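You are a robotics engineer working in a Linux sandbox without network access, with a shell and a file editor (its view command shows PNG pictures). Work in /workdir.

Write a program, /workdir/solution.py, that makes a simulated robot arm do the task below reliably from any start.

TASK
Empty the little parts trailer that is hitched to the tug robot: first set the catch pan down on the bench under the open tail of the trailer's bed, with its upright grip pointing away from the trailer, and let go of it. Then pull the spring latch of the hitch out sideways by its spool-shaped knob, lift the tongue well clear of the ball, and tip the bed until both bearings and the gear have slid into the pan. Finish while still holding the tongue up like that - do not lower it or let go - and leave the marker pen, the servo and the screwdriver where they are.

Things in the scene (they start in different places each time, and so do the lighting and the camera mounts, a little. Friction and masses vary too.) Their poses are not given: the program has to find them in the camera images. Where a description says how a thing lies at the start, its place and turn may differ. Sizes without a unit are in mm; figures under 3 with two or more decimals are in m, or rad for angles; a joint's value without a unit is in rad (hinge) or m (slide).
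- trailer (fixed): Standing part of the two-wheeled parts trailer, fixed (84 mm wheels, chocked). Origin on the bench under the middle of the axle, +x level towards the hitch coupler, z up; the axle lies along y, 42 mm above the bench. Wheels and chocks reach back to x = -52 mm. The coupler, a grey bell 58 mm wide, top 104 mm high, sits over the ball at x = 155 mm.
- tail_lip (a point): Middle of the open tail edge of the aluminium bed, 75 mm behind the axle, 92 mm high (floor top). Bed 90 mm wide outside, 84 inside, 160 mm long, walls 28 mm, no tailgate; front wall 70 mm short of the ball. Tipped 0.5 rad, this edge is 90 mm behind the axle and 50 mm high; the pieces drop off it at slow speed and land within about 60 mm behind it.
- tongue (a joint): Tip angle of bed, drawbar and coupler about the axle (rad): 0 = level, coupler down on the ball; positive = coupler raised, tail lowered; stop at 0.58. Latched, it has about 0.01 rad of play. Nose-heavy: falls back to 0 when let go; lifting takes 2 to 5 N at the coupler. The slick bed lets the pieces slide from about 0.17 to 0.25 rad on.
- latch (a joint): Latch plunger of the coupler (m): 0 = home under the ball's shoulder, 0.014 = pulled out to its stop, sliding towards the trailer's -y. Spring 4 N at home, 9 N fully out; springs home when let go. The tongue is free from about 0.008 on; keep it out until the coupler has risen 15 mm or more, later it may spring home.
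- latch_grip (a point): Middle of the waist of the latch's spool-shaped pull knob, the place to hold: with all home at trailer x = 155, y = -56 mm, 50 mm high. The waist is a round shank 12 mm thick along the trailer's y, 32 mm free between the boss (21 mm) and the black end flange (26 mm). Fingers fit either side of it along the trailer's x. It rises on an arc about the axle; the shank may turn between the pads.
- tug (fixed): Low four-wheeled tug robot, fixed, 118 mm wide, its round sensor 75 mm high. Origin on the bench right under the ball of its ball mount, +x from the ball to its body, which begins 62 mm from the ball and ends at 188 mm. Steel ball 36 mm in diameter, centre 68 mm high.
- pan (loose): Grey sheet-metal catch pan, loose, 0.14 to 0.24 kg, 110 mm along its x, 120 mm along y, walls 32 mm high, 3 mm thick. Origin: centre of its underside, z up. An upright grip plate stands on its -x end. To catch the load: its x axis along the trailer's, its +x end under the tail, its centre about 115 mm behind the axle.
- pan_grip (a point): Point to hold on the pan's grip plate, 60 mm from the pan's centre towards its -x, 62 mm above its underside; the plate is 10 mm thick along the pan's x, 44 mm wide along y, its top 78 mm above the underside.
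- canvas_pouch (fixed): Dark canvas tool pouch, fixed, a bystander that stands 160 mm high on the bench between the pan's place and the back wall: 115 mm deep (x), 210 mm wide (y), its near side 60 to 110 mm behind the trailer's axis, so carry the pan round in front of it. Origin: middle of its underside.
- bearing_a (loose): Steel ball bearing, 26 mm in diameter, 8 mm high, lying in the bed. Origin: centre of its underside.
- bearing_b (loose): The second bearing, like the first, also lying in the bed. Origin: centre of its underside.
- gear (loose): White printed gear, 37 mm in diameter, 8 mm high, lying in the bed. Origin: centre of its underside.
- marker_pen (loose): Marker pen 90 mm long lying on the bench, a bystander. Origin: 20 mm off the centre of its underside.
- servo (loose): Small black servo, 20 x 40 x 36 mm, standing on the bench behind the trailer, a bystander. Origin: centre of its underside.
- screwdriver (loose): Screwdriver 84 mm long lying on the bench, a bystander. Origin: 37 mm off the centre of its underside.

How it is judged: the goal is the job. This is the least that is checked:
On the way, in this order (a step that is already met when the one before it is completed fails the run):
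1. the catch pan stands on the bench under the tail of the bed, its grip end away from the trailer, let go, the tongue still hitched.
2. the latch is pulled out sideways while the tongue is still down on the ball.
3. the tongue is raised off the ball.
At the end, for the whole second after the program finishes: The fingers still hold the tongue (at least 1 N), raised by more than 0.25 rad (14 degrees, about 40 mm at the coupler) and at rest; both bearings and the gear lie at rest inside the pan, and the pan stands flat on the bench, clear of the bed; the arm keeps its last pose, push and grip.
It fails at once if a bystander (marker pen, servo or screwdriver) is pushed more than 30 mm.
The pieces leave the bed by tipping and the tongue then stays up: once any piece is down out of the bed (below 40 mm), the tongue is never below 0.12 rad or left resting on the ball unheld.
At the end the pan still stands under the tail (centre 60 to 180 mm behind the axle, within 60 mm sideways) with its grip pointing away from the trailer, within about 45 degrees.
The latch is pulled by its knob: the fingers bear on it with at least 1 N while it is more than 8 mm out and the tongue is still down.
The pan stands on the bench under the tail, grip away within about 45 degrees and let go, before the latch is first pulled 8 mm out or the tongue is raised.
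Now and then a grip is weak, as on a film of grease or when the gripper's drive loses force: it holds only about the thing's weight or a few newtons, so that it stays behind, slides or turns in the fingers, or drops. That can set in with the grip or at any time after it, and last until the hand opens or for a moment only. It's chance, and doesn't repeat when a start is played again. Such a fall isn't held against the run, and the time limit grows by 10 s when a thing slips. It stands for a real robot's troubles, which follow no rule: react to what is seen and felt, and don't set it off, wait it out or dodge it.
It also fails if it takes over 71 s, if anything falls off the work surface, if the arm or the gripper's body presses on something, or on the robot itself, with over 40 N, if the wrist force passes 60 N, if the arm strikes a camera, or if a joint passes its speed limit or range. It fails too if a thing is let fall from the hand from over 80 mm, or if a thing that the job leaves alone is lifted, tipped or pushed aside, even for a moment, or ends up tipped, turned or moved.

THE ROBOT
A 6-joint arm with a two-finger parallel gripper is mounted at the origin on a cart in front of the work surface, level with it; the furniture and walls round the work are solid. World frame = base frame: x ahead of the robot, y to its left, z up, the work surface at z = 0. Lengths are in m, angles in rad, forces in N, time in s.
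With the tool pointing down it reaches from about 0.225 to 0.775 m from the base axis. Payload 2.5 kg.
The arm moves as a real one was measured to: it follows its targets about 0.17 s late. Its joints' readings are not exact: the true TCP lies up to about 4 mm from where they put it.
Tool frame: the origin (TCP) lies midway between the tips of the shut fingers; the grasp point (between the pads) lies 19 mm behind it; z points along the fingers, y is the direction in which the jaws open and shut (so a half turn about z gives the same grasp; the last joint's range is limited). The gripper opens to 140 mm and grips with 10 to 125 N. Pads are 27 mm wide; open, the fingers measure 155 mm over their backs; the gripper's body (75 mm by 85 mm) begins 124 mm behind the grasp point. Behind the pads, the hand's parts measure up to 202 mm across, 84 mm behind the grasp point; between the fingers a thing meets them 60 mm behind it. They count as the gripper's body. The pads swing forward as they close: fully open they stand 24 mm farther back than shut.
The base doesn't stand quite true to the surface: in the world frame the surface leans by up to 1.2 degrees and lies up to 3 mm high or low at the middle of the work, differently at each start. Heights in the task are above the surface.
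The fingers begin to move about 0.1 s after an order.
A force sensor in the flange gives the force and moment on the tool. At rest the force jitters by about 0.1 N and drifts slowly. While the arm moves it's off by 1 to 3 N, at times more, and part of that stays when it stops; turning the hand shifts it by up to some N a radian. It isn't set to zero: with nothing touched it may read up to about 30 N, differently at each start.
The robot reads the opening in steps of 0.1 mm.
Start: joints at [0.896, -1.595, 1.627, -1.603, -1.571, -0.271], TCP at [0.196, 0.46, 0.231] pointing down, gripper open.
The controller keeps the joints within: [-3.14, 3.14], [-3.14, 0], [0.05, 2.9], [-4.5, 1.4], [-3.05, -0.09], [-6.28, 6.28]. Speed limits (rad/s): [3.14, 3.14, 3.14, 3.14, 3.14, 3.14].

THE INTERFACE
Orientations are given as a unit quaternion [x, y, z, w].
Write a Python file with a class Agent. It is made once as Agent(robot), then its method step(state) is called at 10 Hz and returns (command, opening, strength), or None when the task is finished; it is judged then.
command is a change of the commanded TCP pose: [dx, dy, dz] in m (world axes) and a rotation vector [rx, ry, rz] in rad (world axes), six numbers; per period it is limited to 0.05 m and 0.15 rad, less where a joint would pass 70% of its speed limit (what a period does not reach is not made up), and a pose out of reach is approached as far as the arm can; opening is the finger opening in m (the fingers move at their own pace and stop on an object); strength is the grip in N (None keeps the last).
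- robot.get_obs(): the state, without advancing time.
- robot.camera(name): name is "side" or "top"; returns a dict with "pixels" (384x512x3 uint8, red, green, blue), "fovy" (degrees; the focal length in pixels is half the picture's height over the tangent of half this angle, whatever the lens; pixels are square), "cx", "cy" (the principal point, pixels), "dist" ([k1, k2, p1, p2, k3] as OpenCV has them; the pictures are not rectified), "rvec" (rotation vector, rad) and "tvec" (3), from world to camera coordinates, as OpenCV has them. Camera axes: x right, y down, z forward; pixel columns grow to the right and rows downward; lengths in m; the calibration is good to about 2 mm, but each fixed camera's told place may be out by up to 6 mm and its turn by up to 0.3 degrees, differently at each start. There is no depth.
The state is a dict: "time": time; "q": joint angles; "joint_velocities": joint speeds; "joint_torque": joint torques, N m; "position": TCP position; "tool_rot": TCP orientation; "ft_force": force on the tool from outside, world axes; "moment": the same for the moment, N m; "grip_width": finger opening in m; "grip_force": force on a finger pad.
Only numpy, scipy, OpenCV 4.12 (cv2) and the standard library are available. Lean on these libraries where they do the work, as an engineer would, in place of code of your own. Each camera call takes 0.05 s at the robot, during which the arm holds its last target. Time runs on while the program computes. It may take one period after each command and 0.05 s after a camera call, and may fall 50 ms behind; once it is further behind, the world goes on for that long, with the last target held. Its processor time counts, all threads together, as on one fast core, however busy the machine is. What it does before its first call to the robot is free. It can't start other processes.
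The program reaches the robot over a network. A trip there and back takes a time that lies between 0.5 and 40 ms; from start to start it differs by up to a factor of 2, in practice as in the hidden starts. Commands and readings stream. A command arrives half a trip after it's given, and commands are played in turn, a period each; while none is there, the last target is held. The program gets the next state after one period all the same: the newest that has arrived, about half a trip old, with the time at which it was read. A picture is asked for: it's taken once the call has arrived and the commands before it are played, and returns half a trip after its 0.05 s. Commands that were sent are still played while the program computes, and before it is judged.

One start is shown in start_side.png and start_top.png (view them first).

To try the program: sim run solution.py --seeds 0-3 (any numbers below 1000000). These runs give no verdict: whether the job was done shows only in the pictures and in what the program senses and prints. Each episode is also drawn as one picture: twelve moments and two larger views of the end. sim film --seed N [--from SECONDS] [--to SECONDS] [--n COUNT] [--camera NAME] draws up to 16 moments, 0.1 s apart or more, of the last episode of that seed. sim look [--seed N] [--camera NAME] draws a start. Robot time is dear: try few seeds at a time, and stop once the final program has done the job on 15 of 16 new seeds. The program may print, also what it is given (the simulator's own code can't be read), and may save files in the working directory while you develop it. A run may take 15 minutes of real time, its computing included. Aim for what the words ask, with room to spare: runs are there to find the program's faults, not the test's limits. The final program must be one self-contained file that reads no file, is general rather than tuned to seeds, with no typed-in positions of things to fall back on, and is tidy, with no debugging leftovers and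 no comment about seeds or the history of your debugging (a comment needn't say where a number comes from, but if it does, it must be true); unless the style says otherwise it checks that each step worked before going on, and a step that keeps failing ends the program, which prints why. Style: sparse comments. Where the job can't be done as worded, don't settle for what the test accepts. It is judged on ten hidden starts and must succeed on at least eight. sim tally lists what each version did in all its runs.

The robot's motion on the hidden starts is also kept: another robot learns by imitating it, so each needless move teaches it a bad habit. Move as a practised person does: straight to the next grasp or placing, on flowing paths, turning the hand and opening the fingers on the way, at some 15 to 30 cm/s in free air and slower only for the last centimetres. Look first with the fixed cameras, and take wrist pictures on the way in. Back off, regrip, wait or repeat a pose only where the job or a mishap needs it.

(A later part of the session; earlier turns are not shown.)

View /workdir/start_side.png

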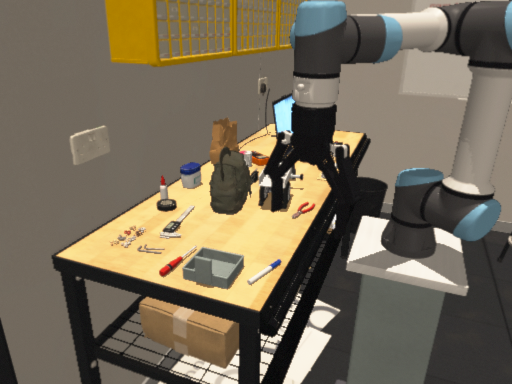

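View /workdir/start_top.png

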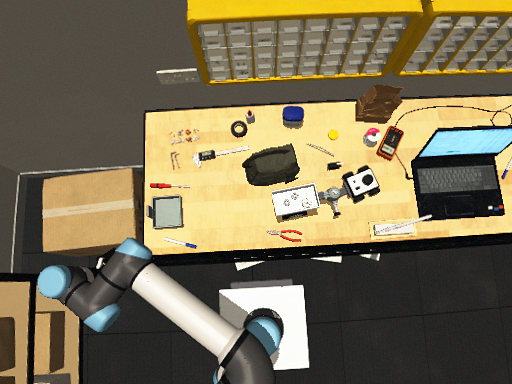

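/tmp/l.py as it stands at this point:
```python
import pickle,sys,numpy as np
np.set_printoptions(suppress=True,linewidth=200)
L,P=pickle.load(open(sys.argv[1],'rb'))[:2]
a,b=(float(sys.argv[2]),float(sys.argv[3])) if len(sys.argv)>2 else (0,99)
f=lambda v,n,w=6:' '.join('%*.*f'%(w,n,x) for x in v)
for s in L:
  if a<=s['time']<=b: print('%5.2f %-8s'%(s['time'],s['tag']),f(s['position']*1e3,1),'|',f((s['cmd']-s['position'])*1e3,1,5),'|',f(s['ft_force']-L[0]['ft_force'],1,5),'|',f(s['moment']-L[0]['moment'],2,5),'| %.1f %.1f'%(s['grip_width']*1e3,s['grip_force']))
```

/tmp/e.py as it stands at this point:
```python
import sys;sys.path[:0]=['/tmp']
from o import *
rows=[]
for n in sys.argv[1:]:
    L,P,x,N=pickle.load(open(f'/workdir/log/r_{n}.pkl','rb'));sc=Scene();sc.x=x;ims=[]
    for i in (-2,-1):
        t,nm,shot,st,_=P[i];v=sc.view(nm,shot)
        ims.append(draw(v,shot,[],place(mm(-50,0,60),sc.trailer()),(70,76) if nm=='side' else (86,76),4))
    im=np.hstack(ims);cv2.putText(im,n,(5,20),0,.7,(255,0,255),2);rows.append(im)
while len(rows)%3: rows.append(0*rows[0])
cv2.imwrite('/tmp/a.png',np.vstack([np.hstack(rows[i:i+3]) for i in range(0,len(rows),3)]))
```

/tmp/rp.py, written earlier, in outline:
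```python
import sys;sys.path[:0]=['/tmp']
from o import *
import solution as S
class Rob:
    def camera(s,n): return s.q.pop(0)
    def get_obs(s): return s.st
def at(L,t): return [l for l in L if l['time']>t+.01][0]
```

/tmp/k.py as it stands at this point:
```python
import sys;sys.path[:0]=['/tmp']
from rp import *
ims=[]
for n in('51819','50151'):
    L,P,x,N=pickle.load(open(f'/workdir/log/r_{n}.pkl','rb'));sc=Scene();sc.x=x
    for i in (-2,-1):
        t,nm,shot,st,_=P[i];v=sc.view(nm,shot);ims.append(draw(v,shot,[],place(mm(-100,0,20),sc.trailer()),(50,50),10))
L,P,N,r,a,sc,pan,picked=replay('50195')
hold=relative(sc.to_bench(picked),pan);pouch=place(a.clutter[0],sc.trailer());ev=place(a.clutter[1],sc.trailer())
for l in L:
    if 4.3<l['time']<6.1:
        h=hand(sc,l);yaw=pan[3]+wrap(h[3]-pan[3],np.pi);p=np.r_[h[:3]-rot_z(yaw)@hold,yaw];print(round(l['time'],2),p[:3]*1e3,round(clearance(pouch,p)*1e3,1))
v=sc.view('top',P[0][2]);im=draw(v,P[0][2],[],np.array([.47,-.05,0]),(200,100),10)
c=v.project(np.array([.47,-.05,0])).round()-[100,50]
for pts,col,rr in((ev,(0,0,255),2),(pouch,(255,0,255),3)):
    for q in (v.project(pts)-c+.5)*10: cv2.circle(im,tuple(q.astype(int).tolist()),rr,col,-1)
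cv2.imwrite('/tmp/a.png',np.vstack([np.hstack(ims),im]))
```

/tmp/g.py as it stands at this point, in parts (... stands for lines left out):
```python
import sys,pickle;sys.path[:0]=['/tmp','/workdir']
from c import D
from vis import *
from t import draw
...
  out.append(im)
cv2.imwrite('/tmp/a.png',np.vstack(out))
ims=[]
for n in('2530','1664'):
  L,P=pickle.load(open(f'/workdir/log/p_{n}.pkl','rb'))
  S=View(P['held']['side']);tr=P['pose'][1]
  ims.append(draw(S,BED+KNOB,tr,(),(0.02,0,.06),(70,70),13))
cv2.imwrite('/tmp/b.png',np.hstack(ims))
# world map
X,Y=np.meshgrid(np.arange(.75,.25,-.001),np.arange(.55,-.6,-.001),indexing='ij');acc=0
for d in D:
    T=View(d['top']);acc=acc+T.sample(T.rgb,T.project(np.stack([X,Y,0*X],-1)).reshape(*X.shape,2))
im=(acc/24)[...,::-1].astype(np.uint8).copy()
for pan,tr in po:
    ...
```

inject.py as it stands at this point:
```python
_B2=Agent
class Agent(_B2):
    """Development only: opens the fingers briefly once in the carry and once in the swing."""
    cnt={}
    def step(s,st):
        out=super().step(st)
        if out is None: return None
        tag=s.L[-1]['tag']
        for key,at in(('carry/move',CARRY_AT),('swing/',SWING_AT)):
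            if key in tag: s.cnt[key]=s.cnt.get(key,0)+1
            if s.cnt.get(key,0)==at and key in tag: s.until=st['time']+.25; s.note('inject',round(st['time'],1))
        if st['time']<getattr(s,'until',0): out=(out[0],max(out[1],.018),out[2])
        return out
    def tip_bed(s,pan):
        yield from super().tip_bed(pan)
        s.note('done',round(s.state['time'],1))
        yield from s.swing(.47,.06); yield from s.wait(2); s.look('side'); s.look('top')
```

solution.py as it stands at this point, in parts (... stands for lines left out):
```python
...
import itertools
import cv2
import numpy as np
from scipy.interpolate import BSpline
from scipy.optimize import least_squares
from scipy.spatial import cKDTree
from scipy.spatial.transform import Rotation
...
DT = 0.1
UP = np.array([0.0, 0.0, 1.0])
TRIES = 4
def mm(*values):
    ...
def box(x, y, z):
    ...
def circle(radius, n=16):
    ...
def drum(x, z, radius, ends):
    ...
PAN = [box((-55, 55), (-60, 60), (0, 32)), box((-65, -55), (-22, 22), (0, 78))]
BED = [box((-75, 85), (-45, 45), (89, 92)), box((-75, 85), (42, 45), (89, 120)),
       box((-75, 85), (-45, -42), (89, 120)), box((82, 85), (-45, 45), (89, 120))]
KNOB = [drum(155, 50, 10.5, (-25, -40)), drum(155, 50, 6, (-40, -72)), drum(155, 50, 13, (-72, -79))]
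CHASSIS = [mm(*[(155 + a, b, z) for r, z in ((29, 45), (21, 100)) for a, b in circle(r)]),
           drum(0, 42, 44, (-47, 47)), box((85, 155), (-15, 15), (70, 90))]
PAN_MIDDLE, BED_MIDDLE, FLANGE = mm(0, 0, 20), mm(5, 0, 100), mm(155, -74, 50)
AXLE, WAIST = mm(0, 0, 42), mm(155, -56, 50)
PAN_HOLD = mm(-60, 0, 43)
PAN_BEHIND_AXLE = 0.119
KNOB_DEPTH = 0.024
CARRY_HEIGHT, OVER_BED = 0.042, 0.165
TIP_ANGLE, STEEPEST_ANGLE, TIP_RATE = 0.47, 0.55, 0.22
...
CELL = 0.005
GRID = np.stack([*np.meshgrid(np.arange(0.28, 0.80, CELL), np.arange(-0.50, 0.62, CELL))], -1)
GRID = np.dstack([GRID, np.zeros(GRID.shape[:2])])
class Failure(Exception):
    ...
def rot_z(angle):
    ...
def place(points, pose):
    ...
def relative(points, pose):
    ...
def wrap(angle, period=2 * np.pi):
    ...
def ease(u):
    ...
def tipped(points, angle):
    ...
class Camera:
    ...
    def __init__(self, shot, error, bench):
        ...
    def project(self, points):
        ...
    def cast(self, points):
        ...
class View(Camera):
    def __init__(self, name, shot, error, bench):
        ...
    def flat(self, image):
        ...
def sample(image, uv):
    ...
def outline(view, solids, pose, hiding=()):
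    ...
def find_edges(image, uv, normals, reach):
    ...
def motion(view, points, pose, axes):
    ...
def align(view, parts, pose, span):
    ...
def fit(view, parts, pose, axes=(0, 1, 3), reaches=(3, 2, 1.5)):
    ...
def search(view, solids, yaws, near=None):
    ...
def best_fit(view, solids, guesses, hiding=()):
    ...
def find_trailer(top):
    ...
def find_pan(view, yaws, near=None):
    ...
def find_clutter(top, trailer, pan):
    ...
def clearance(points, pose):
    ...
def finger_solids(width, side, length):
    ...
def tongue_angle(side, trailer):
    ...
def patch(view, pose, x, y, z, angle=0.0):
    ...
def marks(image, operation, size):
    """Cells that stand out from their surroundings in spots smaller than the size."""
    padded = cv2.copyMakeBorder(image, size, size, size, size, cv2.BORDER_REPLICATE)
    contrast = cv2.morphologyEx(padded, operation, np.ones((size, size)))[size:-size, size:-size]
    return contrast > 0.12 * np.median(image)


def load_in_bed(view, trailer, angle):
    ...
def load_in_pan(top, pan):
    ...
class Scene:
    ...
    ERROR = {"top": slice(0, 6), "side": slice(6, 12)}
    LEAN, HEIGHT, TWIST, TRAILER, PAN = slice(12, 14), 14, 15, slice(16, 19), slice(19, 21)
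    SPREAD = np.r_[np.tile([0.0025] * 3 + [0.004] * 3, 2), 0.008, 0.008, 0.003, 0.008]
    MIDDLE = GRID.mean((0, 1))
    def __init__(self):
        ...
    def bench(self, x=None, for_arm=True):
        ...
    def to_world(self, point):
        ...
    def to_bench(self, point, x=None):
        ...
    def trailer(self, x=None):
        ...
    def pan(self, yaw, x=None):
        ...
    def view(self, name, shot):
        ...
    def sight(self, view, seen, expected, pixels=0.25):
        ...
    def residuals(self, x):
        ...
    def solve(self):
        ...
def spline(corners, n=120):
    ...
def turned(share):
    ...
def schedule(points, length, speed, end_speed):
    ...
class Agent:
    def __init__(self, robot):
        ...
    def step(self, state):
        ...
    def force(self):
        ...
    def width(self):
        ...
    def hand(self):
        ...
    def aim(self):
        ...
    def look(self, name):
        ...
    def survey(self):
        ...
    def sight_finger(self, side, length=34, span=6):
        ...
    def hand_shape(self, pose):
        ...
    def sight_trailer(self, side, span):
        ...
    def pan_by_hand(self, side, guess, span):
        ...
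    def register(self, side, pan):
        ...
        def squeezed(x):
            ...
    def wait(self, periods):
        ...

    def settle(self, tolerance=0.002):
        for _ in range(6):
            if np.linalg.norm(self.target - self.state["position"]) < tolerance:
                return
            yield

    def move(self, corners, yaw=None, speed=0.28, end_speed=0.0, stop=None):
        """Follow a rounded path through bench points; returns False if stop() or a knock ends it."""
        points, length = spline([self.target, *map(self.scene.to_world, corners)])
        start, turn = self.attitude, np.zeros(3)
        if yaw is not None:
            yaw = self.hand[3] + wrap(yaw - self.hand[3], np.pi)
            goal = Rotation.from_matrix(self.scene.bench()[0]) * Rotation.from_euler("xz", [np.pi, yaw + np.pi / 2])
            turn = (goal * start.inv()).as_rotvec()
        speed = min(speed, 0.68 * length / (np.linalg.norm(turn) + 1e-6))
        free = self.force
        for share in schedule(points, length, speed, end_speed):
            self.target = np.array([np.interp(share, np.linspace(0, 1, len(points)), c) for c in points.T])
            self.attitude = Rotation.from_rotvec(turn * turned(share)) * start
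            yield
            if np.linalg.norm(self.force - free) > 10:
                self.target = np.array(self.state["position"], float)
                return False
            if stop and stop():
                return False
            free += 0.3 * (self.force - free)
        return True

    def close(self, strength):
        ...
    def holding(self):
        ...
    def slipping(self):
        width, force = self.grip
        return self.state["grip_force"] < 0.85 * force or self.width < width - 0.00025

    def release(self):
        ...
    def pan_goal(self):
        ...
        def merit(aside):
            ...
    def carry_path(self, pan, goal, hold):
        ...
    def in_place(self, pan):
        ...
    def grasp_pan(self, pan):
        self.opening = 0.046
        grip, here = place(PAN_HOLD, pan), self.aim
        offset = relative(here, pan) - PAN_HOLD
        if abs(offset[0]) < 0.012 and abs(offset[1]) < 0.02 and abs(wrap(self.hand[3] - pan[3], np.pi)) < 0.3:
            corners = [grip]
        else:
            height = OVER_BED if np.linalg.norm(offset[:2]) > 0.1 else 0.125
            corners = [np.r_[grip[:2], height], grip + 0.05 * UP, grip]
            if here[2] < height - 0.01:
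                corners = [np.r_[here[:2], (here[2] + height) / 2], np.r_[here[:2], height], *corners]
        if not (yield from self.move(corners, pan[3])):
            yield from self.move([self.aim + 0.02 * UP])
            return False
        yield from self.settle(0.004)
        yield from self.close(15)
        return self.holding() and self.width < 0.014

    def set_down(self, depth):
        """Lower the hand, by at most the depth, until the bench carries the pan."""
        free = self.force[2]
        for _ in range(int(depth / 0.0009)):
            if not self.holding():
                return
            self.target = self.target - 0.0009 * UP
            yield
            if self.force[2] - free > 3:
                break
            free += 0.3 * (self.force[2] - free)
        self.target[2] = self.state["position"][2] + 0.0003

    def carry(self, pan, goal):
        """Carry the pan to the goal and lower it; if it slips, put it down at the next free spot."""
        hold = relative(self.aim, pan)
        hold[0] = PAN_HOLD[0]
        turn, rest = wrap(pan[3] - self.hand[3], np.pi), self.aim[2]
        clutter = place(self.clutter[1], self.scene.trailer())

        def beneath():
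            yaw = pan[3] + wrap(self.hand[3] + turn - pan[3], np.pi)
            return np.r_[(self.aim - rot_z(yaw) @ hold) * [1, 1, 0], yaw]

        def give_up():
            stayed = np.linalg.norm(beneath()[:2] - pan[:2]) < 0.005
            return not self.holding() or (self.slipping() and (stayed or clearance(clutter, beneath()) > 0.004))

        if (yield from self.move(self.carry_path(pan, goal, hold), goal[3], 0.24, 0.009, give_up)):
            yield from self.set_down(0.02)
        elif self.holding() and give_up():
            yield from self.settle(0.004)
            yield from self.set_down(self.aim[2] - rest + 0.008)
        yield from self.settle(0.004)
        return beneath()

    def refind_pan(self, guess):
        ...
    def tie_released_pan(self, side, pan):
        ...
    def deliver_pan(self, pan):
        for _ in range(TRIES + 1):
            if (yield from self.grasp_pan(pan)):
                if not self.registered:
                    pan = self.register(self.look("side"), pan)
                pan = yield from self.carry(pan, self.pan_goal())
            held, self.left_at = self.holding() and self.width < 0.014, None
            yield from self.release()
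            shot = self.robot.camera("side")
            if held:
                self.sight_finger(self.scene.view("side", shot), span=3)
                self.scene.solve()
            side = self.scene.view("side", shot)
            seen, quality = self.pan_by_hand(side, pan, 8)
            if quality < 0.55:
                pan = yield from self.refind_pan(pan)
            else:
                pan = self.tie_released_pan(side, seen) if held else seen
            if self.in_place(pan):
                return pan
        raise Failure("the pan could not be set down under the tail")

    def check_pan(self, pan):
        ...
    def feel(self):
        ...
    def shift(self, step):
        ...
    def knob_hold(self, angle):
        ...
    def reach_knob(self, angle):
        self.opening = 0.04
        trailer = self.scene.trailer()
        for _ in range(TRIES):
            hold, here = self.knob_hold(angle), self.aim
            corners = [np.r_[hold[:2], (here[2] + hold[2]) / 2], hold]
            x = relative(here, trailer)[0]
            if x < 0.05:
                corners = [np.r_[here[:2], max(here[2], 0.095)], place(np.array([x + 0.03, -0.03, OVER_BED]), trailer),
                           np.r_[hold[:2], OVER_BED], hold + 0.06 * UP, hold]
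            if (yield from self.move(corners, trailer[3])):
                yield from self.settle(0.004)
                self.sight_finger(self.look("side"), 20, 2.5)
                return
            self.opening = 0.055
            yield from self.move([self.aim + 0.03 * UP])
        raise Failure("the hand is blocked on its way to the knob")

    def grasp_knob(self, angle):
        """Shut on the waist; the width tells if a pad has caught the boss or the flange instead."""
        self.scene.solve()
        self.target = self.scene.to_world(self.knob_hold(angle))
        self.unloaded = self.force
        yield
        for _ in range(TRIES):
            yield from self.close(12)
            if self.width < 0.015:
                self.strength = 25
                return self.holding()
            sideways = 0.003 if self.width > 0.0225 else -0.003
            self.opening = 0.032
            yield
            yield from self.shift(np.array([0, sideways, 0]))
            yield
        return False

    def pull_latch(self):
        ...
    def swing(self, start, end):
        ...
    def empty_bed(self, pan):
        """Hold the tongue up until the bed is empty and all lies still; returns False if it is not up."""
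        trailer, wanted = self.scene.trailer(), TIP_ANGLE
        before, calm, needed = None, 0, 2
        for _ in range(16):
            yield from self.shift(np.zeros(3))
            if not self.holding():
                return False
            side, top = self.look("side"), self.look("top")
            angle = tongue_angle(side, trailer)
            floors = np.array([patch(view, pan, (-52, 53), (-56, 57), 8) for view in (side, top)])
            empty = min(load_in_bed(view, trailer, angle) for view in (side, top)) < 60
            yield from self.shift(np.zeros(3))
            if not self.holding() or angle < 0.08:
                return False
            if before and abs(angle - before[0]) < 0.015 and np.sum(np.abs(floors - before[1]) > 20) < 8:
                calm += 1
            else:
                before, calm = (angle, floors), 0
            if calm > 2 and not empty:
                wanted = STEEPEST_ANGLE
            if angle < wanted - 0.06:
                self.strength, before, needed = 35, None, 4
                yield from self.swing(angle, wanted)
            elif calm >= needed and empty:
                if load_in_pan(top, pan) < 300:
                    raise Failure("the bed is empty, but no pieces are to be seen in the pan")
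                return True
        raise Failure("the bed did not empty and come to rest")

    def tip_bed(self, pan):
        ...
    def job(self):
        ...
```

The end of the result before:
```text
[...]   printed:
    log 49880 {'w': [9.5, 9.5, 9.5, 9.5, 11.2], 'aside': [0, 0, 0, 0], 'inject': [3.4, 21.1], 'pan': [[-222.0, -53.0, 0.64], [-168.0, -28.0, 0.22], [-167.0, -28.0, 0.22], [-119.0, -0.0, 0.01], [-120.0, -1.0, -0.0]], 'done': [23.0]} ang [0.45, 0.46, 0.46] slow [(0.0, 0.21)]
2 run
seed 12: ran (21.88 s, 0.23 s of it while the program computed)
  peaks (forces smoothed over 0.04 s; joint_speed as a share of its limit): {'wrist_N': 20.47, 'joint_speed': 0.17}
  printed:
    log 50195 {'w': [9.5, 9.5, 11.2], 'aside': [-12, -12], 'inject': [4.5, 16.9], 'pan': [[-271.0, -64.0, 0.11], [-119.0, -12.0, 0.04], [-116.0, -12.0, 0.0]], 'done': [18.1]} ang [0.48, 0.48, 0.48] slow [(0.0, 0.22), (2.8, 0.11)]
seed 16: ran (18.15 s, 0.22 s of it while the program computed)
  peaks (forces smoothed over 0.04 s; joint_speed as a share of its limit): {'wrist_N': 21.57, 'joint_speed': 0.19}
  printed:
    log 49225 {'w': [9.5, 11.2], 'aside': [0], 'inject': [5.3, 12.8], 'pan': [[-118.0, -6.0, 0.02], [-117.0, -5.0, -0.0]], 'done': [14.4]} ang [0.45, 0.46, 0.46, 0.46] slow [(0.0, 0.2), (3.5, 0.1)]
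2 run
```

```bash
cd /workdir; python3 /tmp/l.py log/r_49880.pkl 2.7 13.5 | cut -c1-140;  python3 /tmp/e.py 51290 51819 50151 49880 50195 49225
cat > /tmp/k.py <<'E'
import sys;sys.path[:0]=['/tmp']
from rp import *
L,P,x,N=pickle.load(open(f'/workdir/log/r_51290.pkl','rb'));sc=Scene();sc.x=x;tr=sc.trailer();pan=np.r_[place(mm(-118,2,0),tr),tr[3]]
prev=None;ims=[]
for i in range(len(P)-32,len(P),2):
    s,t=sc.view('side',P[i][2]),sc.view('top',P[i+1][2]);a=tongue_angle(s,tr)
    fl=np.array([patch(v,pan,(-52,53),(-56,57),8) for v in(s,t)])
    print(round(a,2),[load_in_bed(v,tr,a) for v in(s,t)],None if prev is None else (np.abs(fl-prev)>20).sum((1,2)));prev=fl
    if i in(len(P)-30,len(P)-2): ims+= [draw(s,P[i][2],[],place(mm(-50,0,60),tr),(70,76),6),draw(t,P[i+1][2],[],place(mm(-50,0,60),tr),(86,76),6)]
cv2.imwrite('/tmp/b.png',np.hstack(ims))
E
python3 /tmp/k.py
```

View /tmp/a.png

View /tmp/b.png

```text
 2.74 close/close         354.4  237.5   43.0 |   0.0   0.0  -0.3 |   0.4  -0.5   0.4 |  0.03 -0.04 -0.03 | 27.8 0.0
 2.84 close/close         354.5  237.5   42.9 |  -0.1   0.0  -0.2 |   0.5  -1.0   3.1 | -0.01  0.07 -0.04 | 9.5 17.1
 2.94 carry/move          354.5  237.5   42.9 |  -0.1  -0.0   3.2 |   0.1  -1.3   3.7 | -0.12  0.23 -0.03 | 9.5 17.1
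 3.19 carry/move          354.4  237.5   43.0 |  -0.0  -0.1  13.3 |   0.5  -1.0  -1.3 |  0.08 -0.03 -0.03 | 9.5 16.6
 3.29 carry/move          354.2  237.5   44.6 |   0.2  -0.2  22.8 |   0.7  -0.6  -2.8 |  0.09  0.02 -0.05 | 9.5 16.6
 3.39 carry/move          354.2  237.4   50.6 |   0.8  -0.8  24.5 |   0.2  -0.4  -2.0 |  0.08  0.01 -0.03 | 9.5 16.6
 3.49 carry/move          354.4  237.4   59.7 |   6.4  -7.3  20.2 |   0.2  -0.4  -1.8 |  0.10 -0.01 -0.01 | 9.5 16.6
 3.59 carry/settle        355.1  236.8   68.6 |   5.7  -6.7  11.3 |  -1.1   0.8  -0.2 |  0.07  0.01 -0.00 | 17.9 0.0
 3.69 carry/settle        357.8  233.7   75.2 |   2.9  -3.6   4.7 |  -1.0   0.0   0.5 | -0.03 -0.10 -0.01 | 18.0 0.0
 3.79 carry/set_down      359.9  231.4   78.4 |   0.9  -1.3   0.6 |   0.2  -0.4   0.4 | -0.02 -0.06 -0.03 | 18.0 0.0
 3.89 deliver_p/release   360.5  230.5   79.4 |   0.3  -0.4  -0.4 |   0.4   0.0   0.5 | -0.01 -0.05 -0.02 | 1.2 0.0
 3.99 deliver_p/release   360.7  230.2   79.3 |   0.1  -0.1  -0.3 |   0.3  -0.3   0.4 | -0.01 -0.06 -0.03 | 0.0 0.0
 4.09 deliver_p/release   360.7  230.1   79.1 |   0.0  -0.0  -0.1 |  -0.3  -0.4  -0.2 |  0.00 -0.04 -0.01 | 18.1 0.0
 4.19 grasp_pan/move      360.8  230.1   79.0 |  -0.0  -0.3  -2.9 |   0.1  -0.3   0.2 | -0.01 -0.04 -0.02 | 31.9 0.0
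 4.35 grasp_pan/move      360.8  230.1   78.9 |  -0.2  -1.3 -11.3 |  -0.1  -0.1   0.4 |  0.00 -0.04 -0.01 | 32.0 0.0
 4.45 grasp_pan/move      360.9  229.9   77.3 |  -0.5  -2.2 -19.7 |   0.3  -0.5   1.3 |  0.03 -0.05 -0.03 | 45.7 0.0
 4.55 grasp_pan/move      360.8  229.4   72.1 |  -0.6  -2.5 -21.7 |   0.6  -0.3   1.1 |  0.05 -0.08 -0.04 | 46.0 0.0
 4.65 grasp_pan/move      360.7  228.5   64.2 |  -0.5  -2.1 -18.0 |   0.8  -0.5   0.6 |  0.02 -0.04 -0.02 | 46.0 0.0
 4.75 grasp_pan/move      360.4  227.6   56.2 |  -0.2  -1.3 -11.5 |   1.4   0.1   0.1 |  0.00 -0.04 -0.04 | 46.0 0.0
 4.85 grasp_pan/settle    360.2  226.9   50.3 |  -0.1  -0.6  -5.5 |   1.8  -0.4  -0.2 |  0.00 -0.03 -0.03 | 46.0 0.0
 4.95 close/close         360.2  226.5   46.9 |  -0.0  -0.2  -2.1 |   0.7  -0.6   0.8 |  0.02 -0.06 -0.03 | 46.0 0.0
 5.05 close/close         360.1  226.3   45.4 |   0.0  -0.1  -0.6 |   0.4  -1.1   1.2 |  0.03 -0.05 -0.04 | 46.0 0.0
 5.15 close/close         360.2  226.3   44.9 |   0.0  -0.0  -0.2 |   0.2  -0.5   1.6 |  0.03 -0.07 -0.05 | 27.8 0.0
 5.25 close/close         360.3  226.3   44.9 |  -0.1  -0.0  -0.2 |  -0.2   0.0   3.6 |  0.20  0.21 -0.00 | 9.5 16.9
 5.35 carry/move          360.3  226.3   44.9 |  -0.1  -0.1   3.0 |   0.2  -0.8   4.4 | -0.01  0.14 -0.04 | 9.5 16.9
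 5.45 carry/move          360.2  226.3   45.0 |  -0.0  -0.1  12.5 |   0.5  -0.6  -0.3 |  0.05 -0.02 -0.06 | 9.5 16.4
 5.55 carry/move          359.9  226.2   46.5 |   0.2  -0.2  22.0 |   0.3   0.0  -1.3 |  0.08 -0.02 -0.02 | 9.5 16.4
 5.65 carry/move          359.9  226.2   52.2 |   0.5  -0.4  24.2 |   0.8  -0.2  -2.1 |  0.05  0.02 -0.04 | 9.5 16.4
 5.75 carry/move          360.1  226.1   61.0 |   5.1  -5.5  20.4 |  -0.4  -0.9  -1.1 |  0.07 -0.02 -0.02 | 9.5 16.4
 5.85 carry/move          360.5  225.7   69.8 |  14.8 -16.0  14.8 |  -0.9  -1.1  -1.9 |  0.15  0.06 -0.03 | 9.5 16.4
 5.95 carry/move          363.1  223.0   76.7 |  25.3 -27.1   9.4 |  -0.7   0.2  -1.8 |  0.19  0.10 -0.03 | 9.5 16.4
 6.05 carry/move          369.8  215.9   81.4 |  31.8 -34.1   4.9 |  -1.1   1.4   0.2 |  0.23  0.09 -0.01 | 9.5 16.1
 6.15 carry/move          380.2  205.0   84.2 |  34.5 -37.1   1.8 |   0.5   0.2  -0.0 |  0.11  0.01 -0.02 | 9.5 14.7
 6.25 carry/move          392.5  192.1   85.5 |  34.0 -36.7  -0.7 |   1.4  -0.7   0.1 |  0.06 -0.03 -0.04 | 9.2 14.5
 6.35 carry/settle        405.3  178.5   85.9 |  21.2 -23.1  -1.0 |   0.9  -1.1   1.3 | -0.10 -0.11 -0.08 | 1.6 0.0
 6.45 carry/settle        417.2  165.8   85.5 |   9.3 -10.4  -0.6 |   1.6  -2.8   1.4 | -0.14 -0.23 -0.07 | 0.0 0.0
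 6.55 carry/settle        423.4  158.9   85.0 |   3.1  -3.4  -0.1 |   1.0  -2.0   0.2 | -0.08 -0.14 -0.09 | 0.0 0.0
 6.65 deliver_p/release   425.5  156.5   84.9 |   0.9  -1.0  -0.0 |  -0.1  -1.3   0.7 | -0.05 -0.12 -0.07 | 0.0 0.0
 6.75 deliver_p/release   426.2  155.7   84.9 |   0.3  -0.3   0.0 |   0.4  -0.9   0.9 | -0.01 -0.08 -0.08 | 0.0 0.0
 6.85 deliver_p/release   426.4  155.5   84.9 |   0.1  -0.1   0.0 |   0.2  -0.5   0.6 | -0.01 -0.09 -0.07 | 18.1 0.0
 6.95 grasp_pan/move      426.4  155.5   84.9 |   0.0  -0.1   3.5 |   0.3  -0.8   1.0 | -0.03 -0.09 -0.08 | 31.9 0.0
 7.12 grasp_pan/move      426.4  155.4   85.0 |   0.1  -0.1  13.6 |   0.7  -0.6   0.6 | -0.00 -0.08 -0.07 | 32.0 0.0
 7.22 grasp_pan/move      426.3  155.4   86.9 |   0.1  -0.2  24.7 |   0.6  -1.6  -0.5 |  0.01 -0.07 -0.09 | 45.7 0.0
 7.32 grasp_pan/move      426.3  155.3   93.1 |  -0.8   0.9  27.9 |  -0.3  -2.0  -0.0 | -0.00 -0.08 -0.08 | 46.0 0.0
 7.42 grasp_pan/move      426.5  155.3  103.1 |  -6.4   8.0  22.6 |   1.1  -1.3  -0.4 | -0.02 -0.08 -0.09 | 46.0 0.0
 7.52 grasp_pan/move      426.0  156.0  113.3 | -13.7  17.6  12.0 |   1.2  -1.9   0.4 | -0.09 -0.13 -0.08 | 46.0 0.0
 7.62 grasp_pan/move      423.1  159.9  120.7 | -15.5  19.9  -1.7 |   1.5  -2.6   1.1 | -0.09 -0.13 -0.07 | 46.0 0.0
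 7.72 grasp_pan/move      417.5  167.3  123.7 | -11.0  14.1 -18.2 |   0.7  -2.1   1.1 |  0.01 -0.06 -0.10 | 46.0 0.0
 7.82 grasp_pan/move      412.1  174.5  121.4 |  -5.5   7.1 -34.2 |   0.7  -1.1   2.1 |  0.11 -0.02 -0.09 | 46.0 0.0
 7.92 grasp_pan/move      408.9  178.9  112.9 |  -2.3   2.8 -41.1 |   1.6  -2.0   2.5 |  0.07 -0.04 -0.09 | 46.0 0.0
 8.02 grasp_pan/move      407.6  180.7   98.9 |  -1.1   1.1 -39.1 |  -0.1  -0.5   0.9 |  0.05 -0.07 -0.08 | 46.0 0.0
 8.12 grasp_pan/move      407.1  181.4   83.4 |  -0.5   0.5 -32.2 |   0.2  -0.3   0.7 |  0.02 -0.07 -0.10 | 46.0 0.0
 8.22 grasp_pan/move      406.8  181.7   69.6 |  -0.2   0.3 -23.5 |   0.4  -0.6   1.4 |  0.01 -0.09 -0.06 | 46.0 0.0
 8.32 grasp_pan/move      406.6  181.8   58.7 |  -0.1   0.2 -14.4 |   0.5  -1.0  -0.3 | -0.01 -0.05 -0.09 | 46.0 0.0
 8.42 grasp_pan/settle    406.5  181.9   51.2 |   0.0   0.1  -6.8 |  -0.0  -1.8   0.5 |  0.01 -0.07 -0.07 | 46.0 0.0
 8.52 close/close         406.5  181.9   47.0 |   0.0   0.0  -2.6 |   1.1  -1.4   1.0 |  0.02 -0.09 -0.08 | 46.0 0.0
 8.62 close/close         406.5  182.0   45.1 |   0.1   0.0  -0.8 |   0.5  -0.7   1.0 |  0.01 -0.09 -0.07 | 46.0 0.0
 8.72 close/close         406.5  182.0   44.6 |   0.0   0.0  -0.2 |   1.0  -0.8   1.0 |  0.02 -0.07 -0.07 | 27.8 0.0
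 8.82 close/close         406.7  182.0   44.5 |  -0.1  -0.0  -0.2 |   0.2  -0.6   3.1 |  0.13  0.07 -0.05 | 9.5 17.3
 8.92 carry/move          406.7  182.0   44.5 |  -0.1  -0.0   3.2 |   0.2  -1.4   3.8 |  0.00  0.15 -0.07 | 9.5 17.3
 9.02 carry/move          406.6  182.0   44.5 |  -0.0  -0.1  13.2 |   0.6  -1.2  -0.2 |  0.08 -0.08 -0.07 | 9.5 16.9
 9.12 carry/settle        406.4  182.0   46.2 |   0.2  -0.1  11.5 |   1.2  -1.0  -0.5 |  0.14 -0.04 -0.09 | 9.8 4.5
 9.22 carry/settle        406.5  181.9   51.8 |   0.0  -0.1   6.0 |   0.3  -1.3   0.3 |  0.08 -0.06 -0.07 | 9.8 3.8
 9.32 carry/set_down      406.7  181.9   55.8 |  -0.1  -0.0   1.1 |   0.6  -1.1  -0.1 |  0.02 -0.04 -0.07 | 9.8 3.5
 9.42 carry/set_down      406.6  181.9   57.2 |  -0.1  -0.0  -1.2 |   0.4  -0.9  -0.1 |  0.01 -0.08 -0.06 | 9.8 3.5
 9.52 carry/set_down      406.6  181.9   57.2 |  -0.1  -0.0  -2.1 |   0.6  -1.4   0.8 |  0.03 -0.07 -0.06 | 9.8 3.5
 9.62 carry/set_down      406.6  181.9   56.6 |  -0.1  -0.0  -2.4 |   0.1  -1.0   0.7 |  0.04 -0.05 -0.07 | 9.8 4.0
 9.72 carry/set_down      406.6  181.9   55.7 |  -0.0  -0.0  -2.5 |   0.2  -1.3   0.4 |  0.06 -0.06 -0.05 | 9.8 4.1
 9.82 carry/set_down      406.6  181.9   54.9 |  -0.0  -0.0  -2.5 |   0.1  -1.4   1.1 |  0.08 -0.05 -0.05 | 9.8 4.2
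 9.92 carry/set_down      406.6  181.9   54.0 |  -0.0  -0.0  -2.5 |   0.6  -0.9   0.8 |  0.09 -0.05 -0.05 | 9.8 4.2
10.02 carry/set_down      406.6  181.9   53.1 |  -0.0  -0.0  -2.5 |   0.6  -0.7   1.3 |  0.11 -0.07 -0.05 | 9.8 4.3
10.12 carry/set_down      406.6  181.9   52.2 |  -0.0  -0.0  -2.5 |   0.2  -0.3   2.0 |  0.13 -0.07 -0.05 | 9.8 4.4
10.22 carry/set_down      406.6  181.9   51.3 |  -0.0  -0.0  -2.5 |   0.5  -0.2   1.9 |  0.12 -0.07 -0.04 | 9.8 4.5
10.32 carry/set_down      406.6  181.9   50.4 |  -0.0  -0.0  -2.5 |   0.6  -0.5   1.7 |  0.16 -0.07 -0.04 | 9.8 4.6
10.42 carry/set_down      406.6  181.9   49.5 |  -0.0  -0.1  -2.5 |   0.4  -0.4   1.4 |  0.14 -0.05 -0.05 | 9.8 4.7
10.52 carry/set_down      406.6  181.9   48.6 |  -0.0  -0.1  -2.5 |   0.4  -0.9   1.7 |  0.19 -0.05 -0.06 | 9.8 4.8
10.62 carry/set_down      406.6  181.9   47.7 |  -0.0  -0.1  -2.5 |   0.5  -0.9   1.0 |  0.19 -0.03 -0.05 | 9.8 4.2
10.72 carry/set_down      406.6  181.9   46.8 |  -0.0  -0.1  -2.5 |   0.6  -0.8   0.7 |  0.22 -0.03 -0.08 | 9.9 4.1
10.82 carry/set_down      406.6  181.9   45.9 |  -0.0  -0.1  -2.5 |   0.3  -0.6   1.2 |  0.19 -0.02 -0.06 | 9.9 4.1
10.92 carry/set_down      406.6  181.9   45.0 |  -0.0  -0.1  -2.5 |   0.3  -0.4   1.5 |  0.22 -0.05 -0.06 | 9.9 4.1
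11.02 carry/set_down      406.6  181.9   44.1 |  -0.0  -0.1  -2.5 |  -0.2  -0.5   1.3 |  0.23 -0.06 -0.05 | 9.9 4.1
11.12 carry/set_down      406.6  181.9   43.2 |  -0.0  -0.1  -2.5 |  -0.1  -0.7   1.6 |  0.24 -0.05 -0.05 | 9.9 4.1
11.22 carry/set_down      406.6  181.9   42.3 |  -0.0  -0.1  -2.5 |   0.1  -1.0   1.7 |  0.25 -0.05 -0.07 | 9.9 4.1
11.32 carry/set_down      406.6  181.9   41.4 |  -0.0  -0.1  -2.5 |   0.5  -1.5   1.8 |  0.26 -0.05 -0.09 | 9.9 4.1
11.42 carry/set_down      406.6  181.9   40.5 |  -0.0  -0.1  -2.5 |   0.7  -1.6   1.5 |  0.25 -0.01 -0.10 | 9.9 4.1
11.52 carry/set_down      406.6  181.9   39.6 |  -0.0  -0.1  -2.5 |   0.8  -1.2   1.4 |  0.25 -0.02 -0.08 | 9.9 4.1
11.62 deliver_p/release   406.6  181.9   38.7 |  -0.0  -0.1   0.3 |   0.7  -1.2   1.4 |  0.24 -0.04 -0.06 | 9.9 4.1
11.72 deliver_p/release   406.5  181.9   37.9 |   0.0  -0.1   1.1 |   0.6  -1.6   1.2 |  0.23 -0.04 -0.08 | 9.9 4.1
11.82 grasp_pan/move      406.5  181.8   38.2 |   0.1  -0.0   2.5 |   1.1  -1.4   0.8 |  0.02 -0.06 -0.10 | 28.1 0.0
11.98 grasp_pan/move      406.5  181.8   38.9 |   0.1  -0.0   4.4 |   0.4  -1.5   0.9 |  0.03 -0.08 -0.09 | 32.0 0.0
12.08 grasp_pan/move      406.5  181.8   39.9 |   0.1  -0.0   4.3 |   0.5  -1.5   0.3 |  0.00 -0.06 -0.07 | 45.7 0.0
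12.18 close/close         406.6  181.8   41.7 |   0.0  -0.0   2.5 |   1.0  -2.1   1.1 |  0.03 -0.07 -0.10 | 46.0 0.0
12.28 close/close         406.7  181.8   43.2 |  -0.0  -0.0   1.0 |   0.5  -1.2   0.7 |  0.02 -0.07 -0.07 | 46.0 0.0
12.38 close/close         406.7  181.8   43.9 |  -0.0  -0.0   0.3 |   0.8  -1.4   0.8 |  0.00 -0.04 -0.07 | 27.8 0.0
12.48 close/close         406.7  181.8   44.1 |  -0.1  -0.0   0.1 |   1.1  -0.7   0.1 |  0.20  0.00 -0.10 | 9.5 17.8
12.58 carry/move          406.6  181.8   44.1 |   0.0  -0.0   3.4 |   1.2  -1.2   0.0 |  0.10 -0.13 -0.08 | 9.5 17.7
12.68 carry/move          406.5  181.8   44.2 |   0.1  -0.1  13.4 |   0.5  -1.3  -1.2 |  0.09 -0.04 -0.09 | 9.5 17.6
12.78 carry/move          406.4  181.8   46.0 |   0.2  -0.2  23.8 |   1.2  -0.8  -2.2 |  0.07 -0.03 -0.08 | 9.5 17.6
12.88 carry/move          406.4  181.7   52.0 |   1.1  -1.2  26.5 |   0.5  -1.4  -2.1 |  0.09 -0.05 -0.08 | 9.5 17.6
12.98 carry/move          406.6  181.6   61.6 |   6.9  -8.4  22.4 |   0.7  -1.2  -1.5 |  0.09 -0.04 -0.05 | 9.5 17.6
13.08 carry/move          407.4  180.8   71.3 |  17.2 -20.5  14.6 |   0.5  -1.1  -0.3 |  0.18  0.03 -0.10 | 9.5 17.6
13.18 carry/move          410.8  176.8   78.8 |  23.9 -28.5   6.5 |   0.4  -0.8  -0.0 |  0.21  0.05 -0.08 | 9.5 17.6
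13.28 carry/move          418.2  168.1   83.1 |  24.2 -28.9  -0.6 |   0.4  -0.8  -0.5 |  0.10 -0.02 -0.08 | 9.5 17.6
13.38 carry/move          427.6  157.2   84.6 |  19.2 -23.0  -8.1 |   0.0  -1.7  -1.2 |  0.04 -0.11 -0.08 | 9.5 17.6
13.48 carry/move          436.2  146.9   83.5 |  10.9 -13.0 -17.1 |   1.8  -0.9  -1.0 | -0.02 -0.12 -0.07 | 9.5 17.6
0.45 [np.int64(120), np.int64(96)] None
0.45 [np.int64(164), np.int64(136)] [0 2]
0.45 [np.int64(152), np.int64(128)] [0 0]
0.45 [np.int64(112), np.int64(100)] [0 1]
0.53 [np.int64(136), np.int64(148)] [ 25 262]
0.55 [np.int64(136), np.int64(124)] [0 1]
0.54 [np.int64(124), np.int64(128)] [0 0]
0.54 [np.int64(124), np.int64(132)] [0 0]
0.54 [np.int64(124), np.int64(128)] [0 0]
0.54 [np.int64(124), np.int64(128)] [0 0]
0.54 [np.int64(124), np.int64(128)] [0 0]
0.54 [np.int64(124), np.int64(128)] [0 0]
0.54 [np.int64(124), np.int64(128)] [0 0]
0.54 [np.int64(124), np.int64(136)] [0 0]
0.54 [np.int64(120), np.int64(132)] [0 0]
0.54 [np.int64(124), np.int64(132)] [0 0]
```

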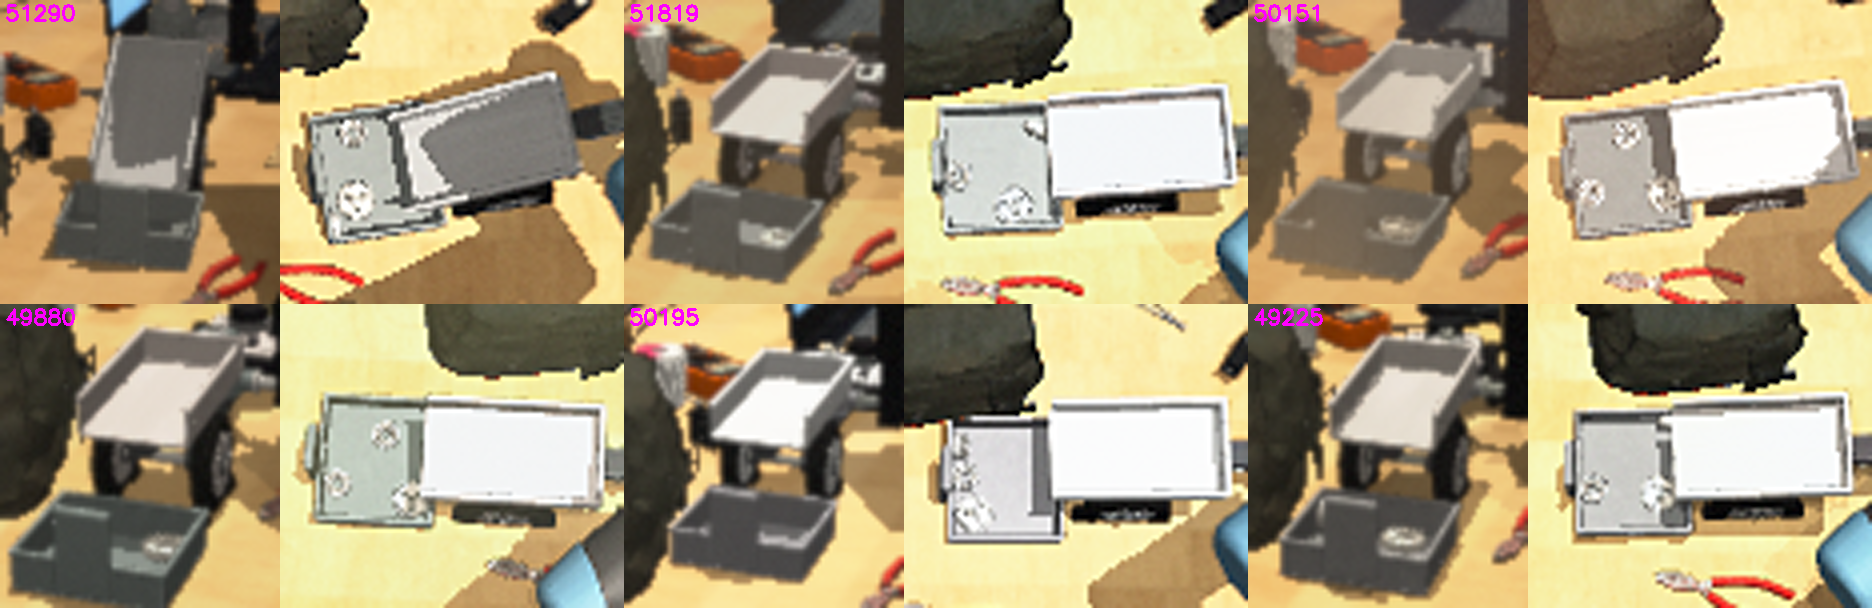

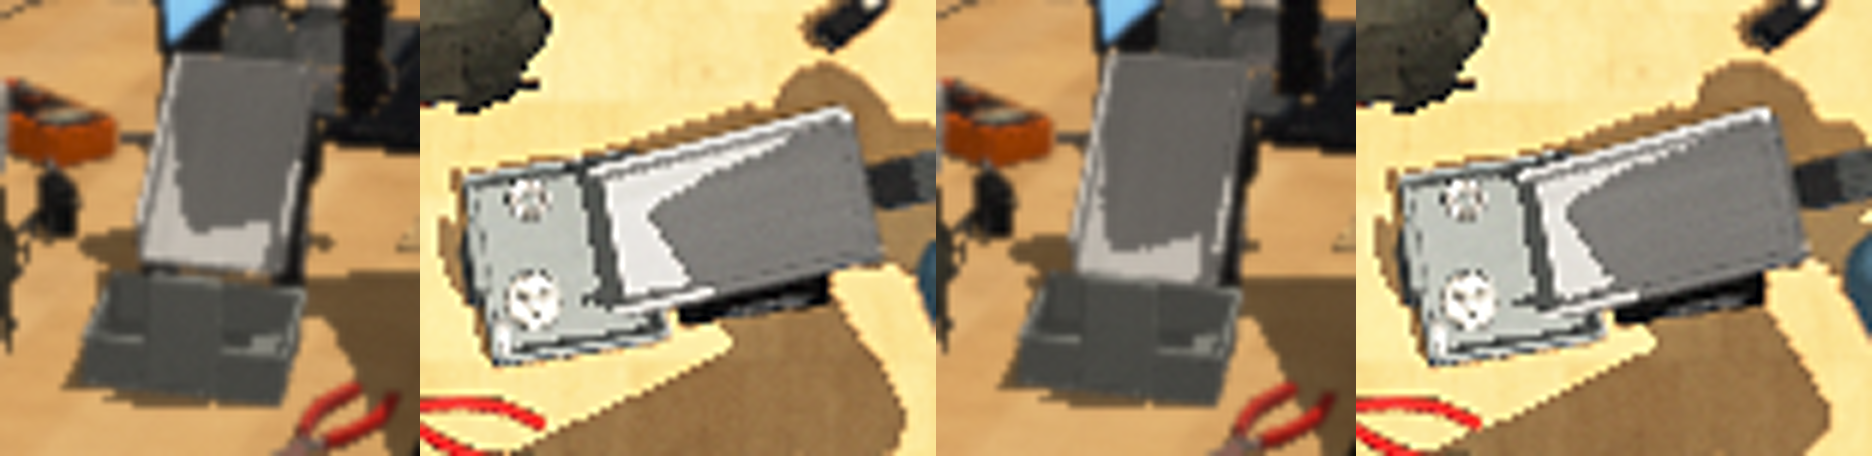

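```bash
cd /workdir; cat > /tmp/k.py <<'E'
import sys;sys.path[:0]=['/tmp']
from rp import *
import solution as S
L,P,x,N=pickle.load(open(f'/workdir/log/r_51819.pkl','rb'));sc=Scene();sc.x=x;tr=sc.trailer()
ims=[]
kn=[i for i,p in enumerate(P) if p[1]=='side' and p[3]['position'][1]<tr[1]-.1][0]
for i in(2,kn):
    t,nm,shot,st,xx=P[i];v=sc.view('side',shot);nx=at(L,t);st=dict(nx,position=.3*st['position']+.7*nx['position']);h=hand(sc,st);pad,ab=finger_solids(st['grip_width'],-1 if relative(v.centre,h)[0]<0 else 1,20)
    ims.append(draw(v,shot,[(KNOB,tr,BED),(pad,h,ab)],place(FLANGE,tr),(40,40),16));ims.append(draw(v,shot,[],place(FLANGE,tr),(40,40),16))
cv2.imwrite('/tmp/a.png',np.vstack([np.hstack(ims[:2]),np.hstack(ims[2:])]))
for l in L:
    if P[kn][0]-.2<l['time']<P[kn][0]+1.3: print(round(l['time'],2),l['tag'],relative(sc.to_bench(l['position']),tr)*1e3,l['grip_width'])
def lb(v,tr,a):
    im=patch(v,tr,(-68,66),(-30,31),94,a);s=11
    p=cv2.copyMakeBorder(im,s,s,s,s,cv2.BORDER_REPLICATE);k=cv2.getStructuringElement(cv2.MORPH_ELLIPSE,(9,9))
    return int(4*(cv2.morphologyEx(p,cv2.MORPH_BLACKHAT,k)[s:-s,s:-s]>.12*np.median(im)).sum())
import glob
for f in sorted(glob.glob('log/r_*')):
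    L,P,x,N=pickle.load(open(f,'rb'))
    if len(x)!=21: continue
    sc=Scene();sc.x=x;tr=sc.trailer();o=[lb(sc.view('top',P[0][2]),tr,0),lb(sc.view('side',P[2][2]),tr,0)]
    s,t=sc.view('side',P[-4][2]),sc.view('top',P[-3][2]);a=tongue_angle(s,tr);print(f,o,lb(s,tr,a),lb(t,tr,a))
E
python3 /tmp/k.py
```

View /tmp/a.png

```text
18.32 reach_kno/settle   [155.2 -56.3  33.5] 0.04004
18.42 tip_bed/grasp_kno  [155.3 -56.2  29. ] 0.04004
18.65 close/close        [155.2 -56.2  26.1] 0.04004
18.75 close/close        [155.1 -56.1  26. ] 0.04004
18.85 close/close        [156.5 -56.1  26.5] 0.0242
18.95 tip_bed/grasp_kno  [156.8 -56.1  26.6] 0.0242
19.05 grasp_kno/shift    [156.8 -56.1  26.6] 0.0242
19.15 tip_bed/grasp_kno  [155.3 -55.9  26. ] 0.0319
19.25 close/close        [155.4 -54.6  26. ] 0.032010000000000004
19.35 close/close        [155.6 -53.5  26. ] 0.032010000000000004
19.45 close/close        [155.7 -53.2  26. ] 0.01397
19.55 close/close        [157.  -53.2  26.4] 0.01122
19.65 pull_latc/shift    [157.  -53.2  26.3] 0.01122
log/r_49067.pkl [996, 492] 0 0
log/r_49225.pkl [1320, 528] 0 12
log/r_49880.pkl [932, 2972] 0 0
log/r_50151.pkl [1012, 196] 0 36
log/r_50195.pkl [1156, 596] 0 0
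log/r_50650.pkl [1212, 0] 0 56
log/r_50974.pkl [1460, 880] 0 28
log/r_51290.pkl [1300, 112] 52 96
log/r_51819.pkl [1096, 308] 4 0
```

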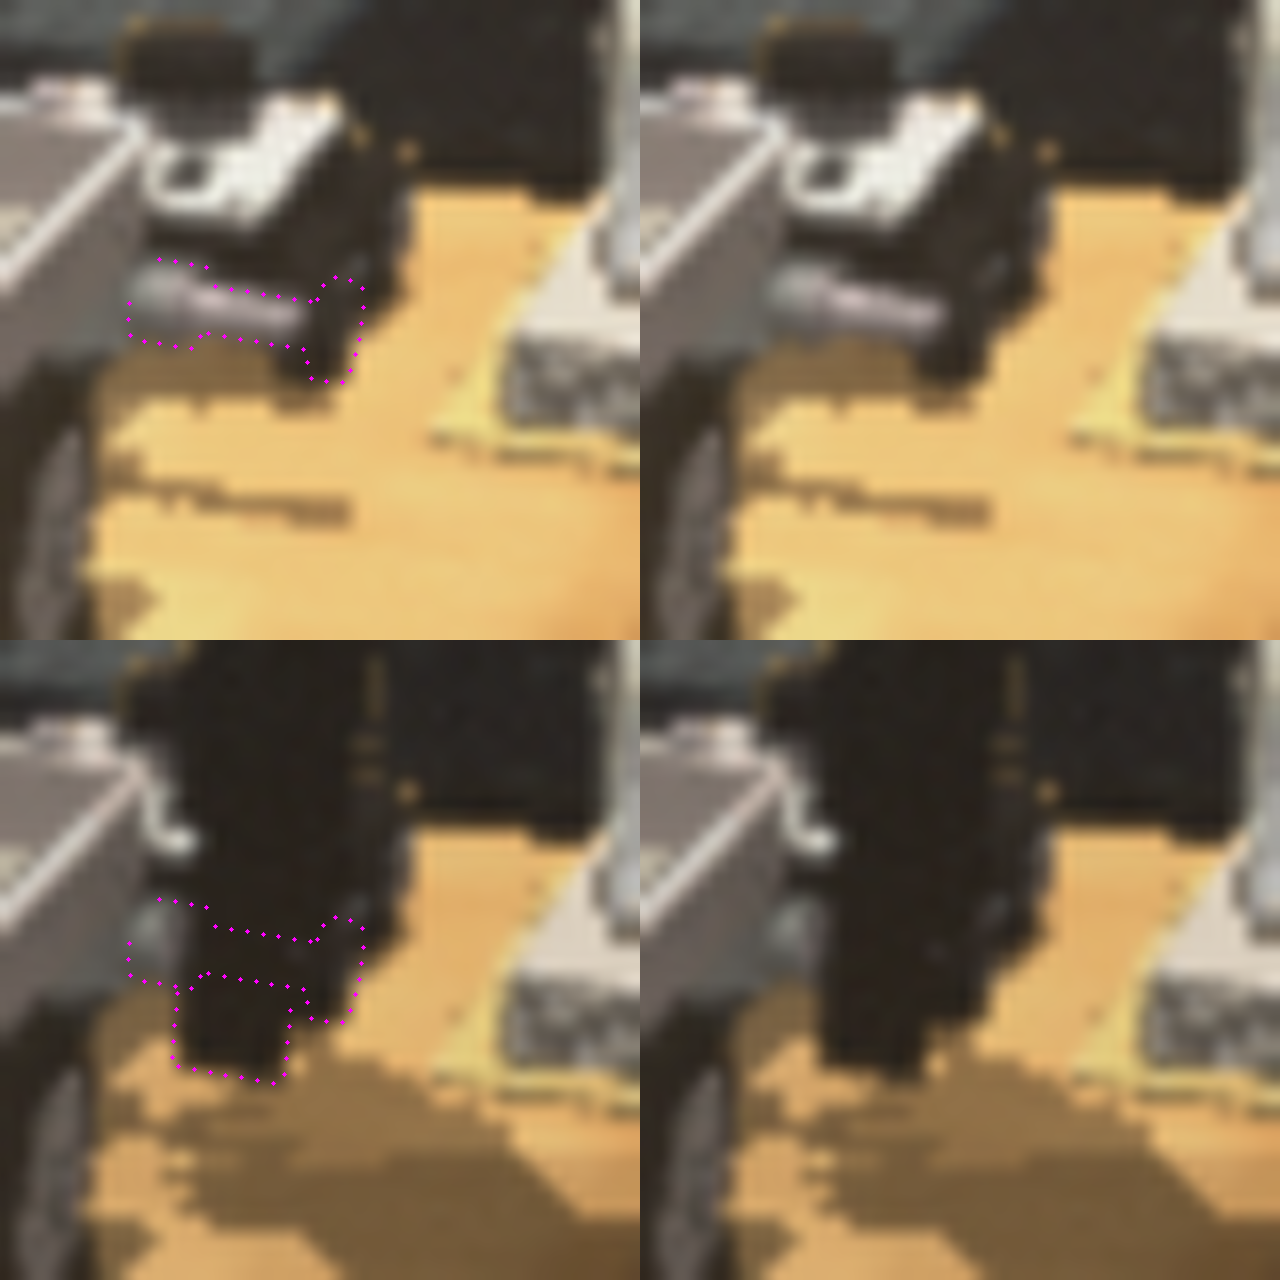

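```bash
cd /workdir; python3 - <<'E'
s=open('solution.py').read()
def rep(a,b,n=1):
    global s
    assert s.count(a)==n,(a,s.count(a))
    s=s.replace(a,b)
rep('''    contrast = cv2.morphologyEx(padded, operation, np.ones((size, size)))[size:-size, size:-size]''','''    disc = cv2.getStructuringElement(cv2.MORPH_ELLIPSE, (size, size))
    contrast = cv2.morphologyEx(padded, operation, disc)[size:-size, size:-size]''')
rep('for view in (side, top)) < 60','for view in (side, top)) < 130')
rep('0.85 * force','0.89 * force')
rep('end_speed=0.0, stop=None):','end_speed=0.0, stop=None, knock=10):')
rep('np.linalg.norm(self.force - free) > 10:','np.linalg.norm(self.force - free) > knock:')
rep('''            yield from self.settle(0.004)
            yield from self.set_down(self.aim[2] - rest + 0.008)
        yield from self.settle(0.004)
''','''            yield from self.settle(0.006)
            yield from self.move([np.r_[self.aim[:2], rest]], speed=0.035, knock=5, stop=lambda: not self.holding())
        yield from self.settle(0.004)
''')
rep('yield from self.set_down(0.02)','yield from self.set_down()')
rep('''    def set_down(self, depth):
        """Lower the hand, by at most the depth, until the bench carries the pan."""''','''    def set_down(self):
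        """Lower the hand the last millimetres, until the bench carries the pan."""''')
rep('range(int(depth / 0.0009))','range(16)')
rep('for _ in range(TRIES + 1):','for _ in range(TRIES):')
rep('TRIES = 4','TRIES = 6')
rep('''            yield from self.close(12)
''','''            yield from self.close(12)
''')
open('solution.py','w').write(s)
E
sed -i 's/max(out\[1\],.018)/max(out[1],.034)/; /def tip_bed/,$d' inject.py
for v in "9 8" "99 15" "99 23"; do set -- $v; (cat solution.py devtail.py; echo "CARRY_AT=$1;SWING_AT=$2"; cat inject.py) > dev_s$2.py; done
sim run dev_s8.py --seeds 17 ; sim run dev_s15.py --seeds 18 ;  sim run dev_s23.py --seeds 19
```

```text
seed 17: ran (1.42 s)
  peaks (forces smoothed over 0.04 s; joint_speed as a share of its limit): {'wrist_N': 0.02, 'joint_speed': 0.0}
  printed:
    Stopped: the trailer was not found
    log 48409 {} ang [] slow []
1 run
seed 18: ran (18.01 s, 0.28 s of it while the program computed)
  peaks (forces smoothed over 0.04 s; joint_speed as a share of its limit): {'wrist_N': 24.68, 'joint_speed': 0.33}
  printed:
    log 49850 {'w': [9.5, 11.3], 'aside': [0], 'pan': [[-120.0, -0.0, 0.0], [-120.0, 1.0, 0.01]], 'inject': [12.9]} ang [0.35, 0.44, 0.45, 0.45, 0.45, 0.45] slow [(0.0, 0.21)]
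seed 18 drawn, picture: /workdir/pics/film_50_18.png
1 run
seed 19: ran (17.19 s, 0.23 s of it while the program computed)
  peaks (forces smoothed over 0.04 s; joint_speed as a share of its limit): {'wrist_N': 20.91, 'joint_speed': 0.25}
  printed:
    log 50800 {'w': [9.5, 11.2], 'aside': [0], 'pan': [[-119.0, 1.0, 0.01], [-122.0, 2.0, 0.01]], 'inject': [13.2]} ang [0.39, 0.47, 0.47, 0.47, 0.47, 0.47] slow [(0.0, 0.21), (3.1, 0.11)]
seed 19 drawn, picture: /workdir/pics/film_51_19.png
1 run
```

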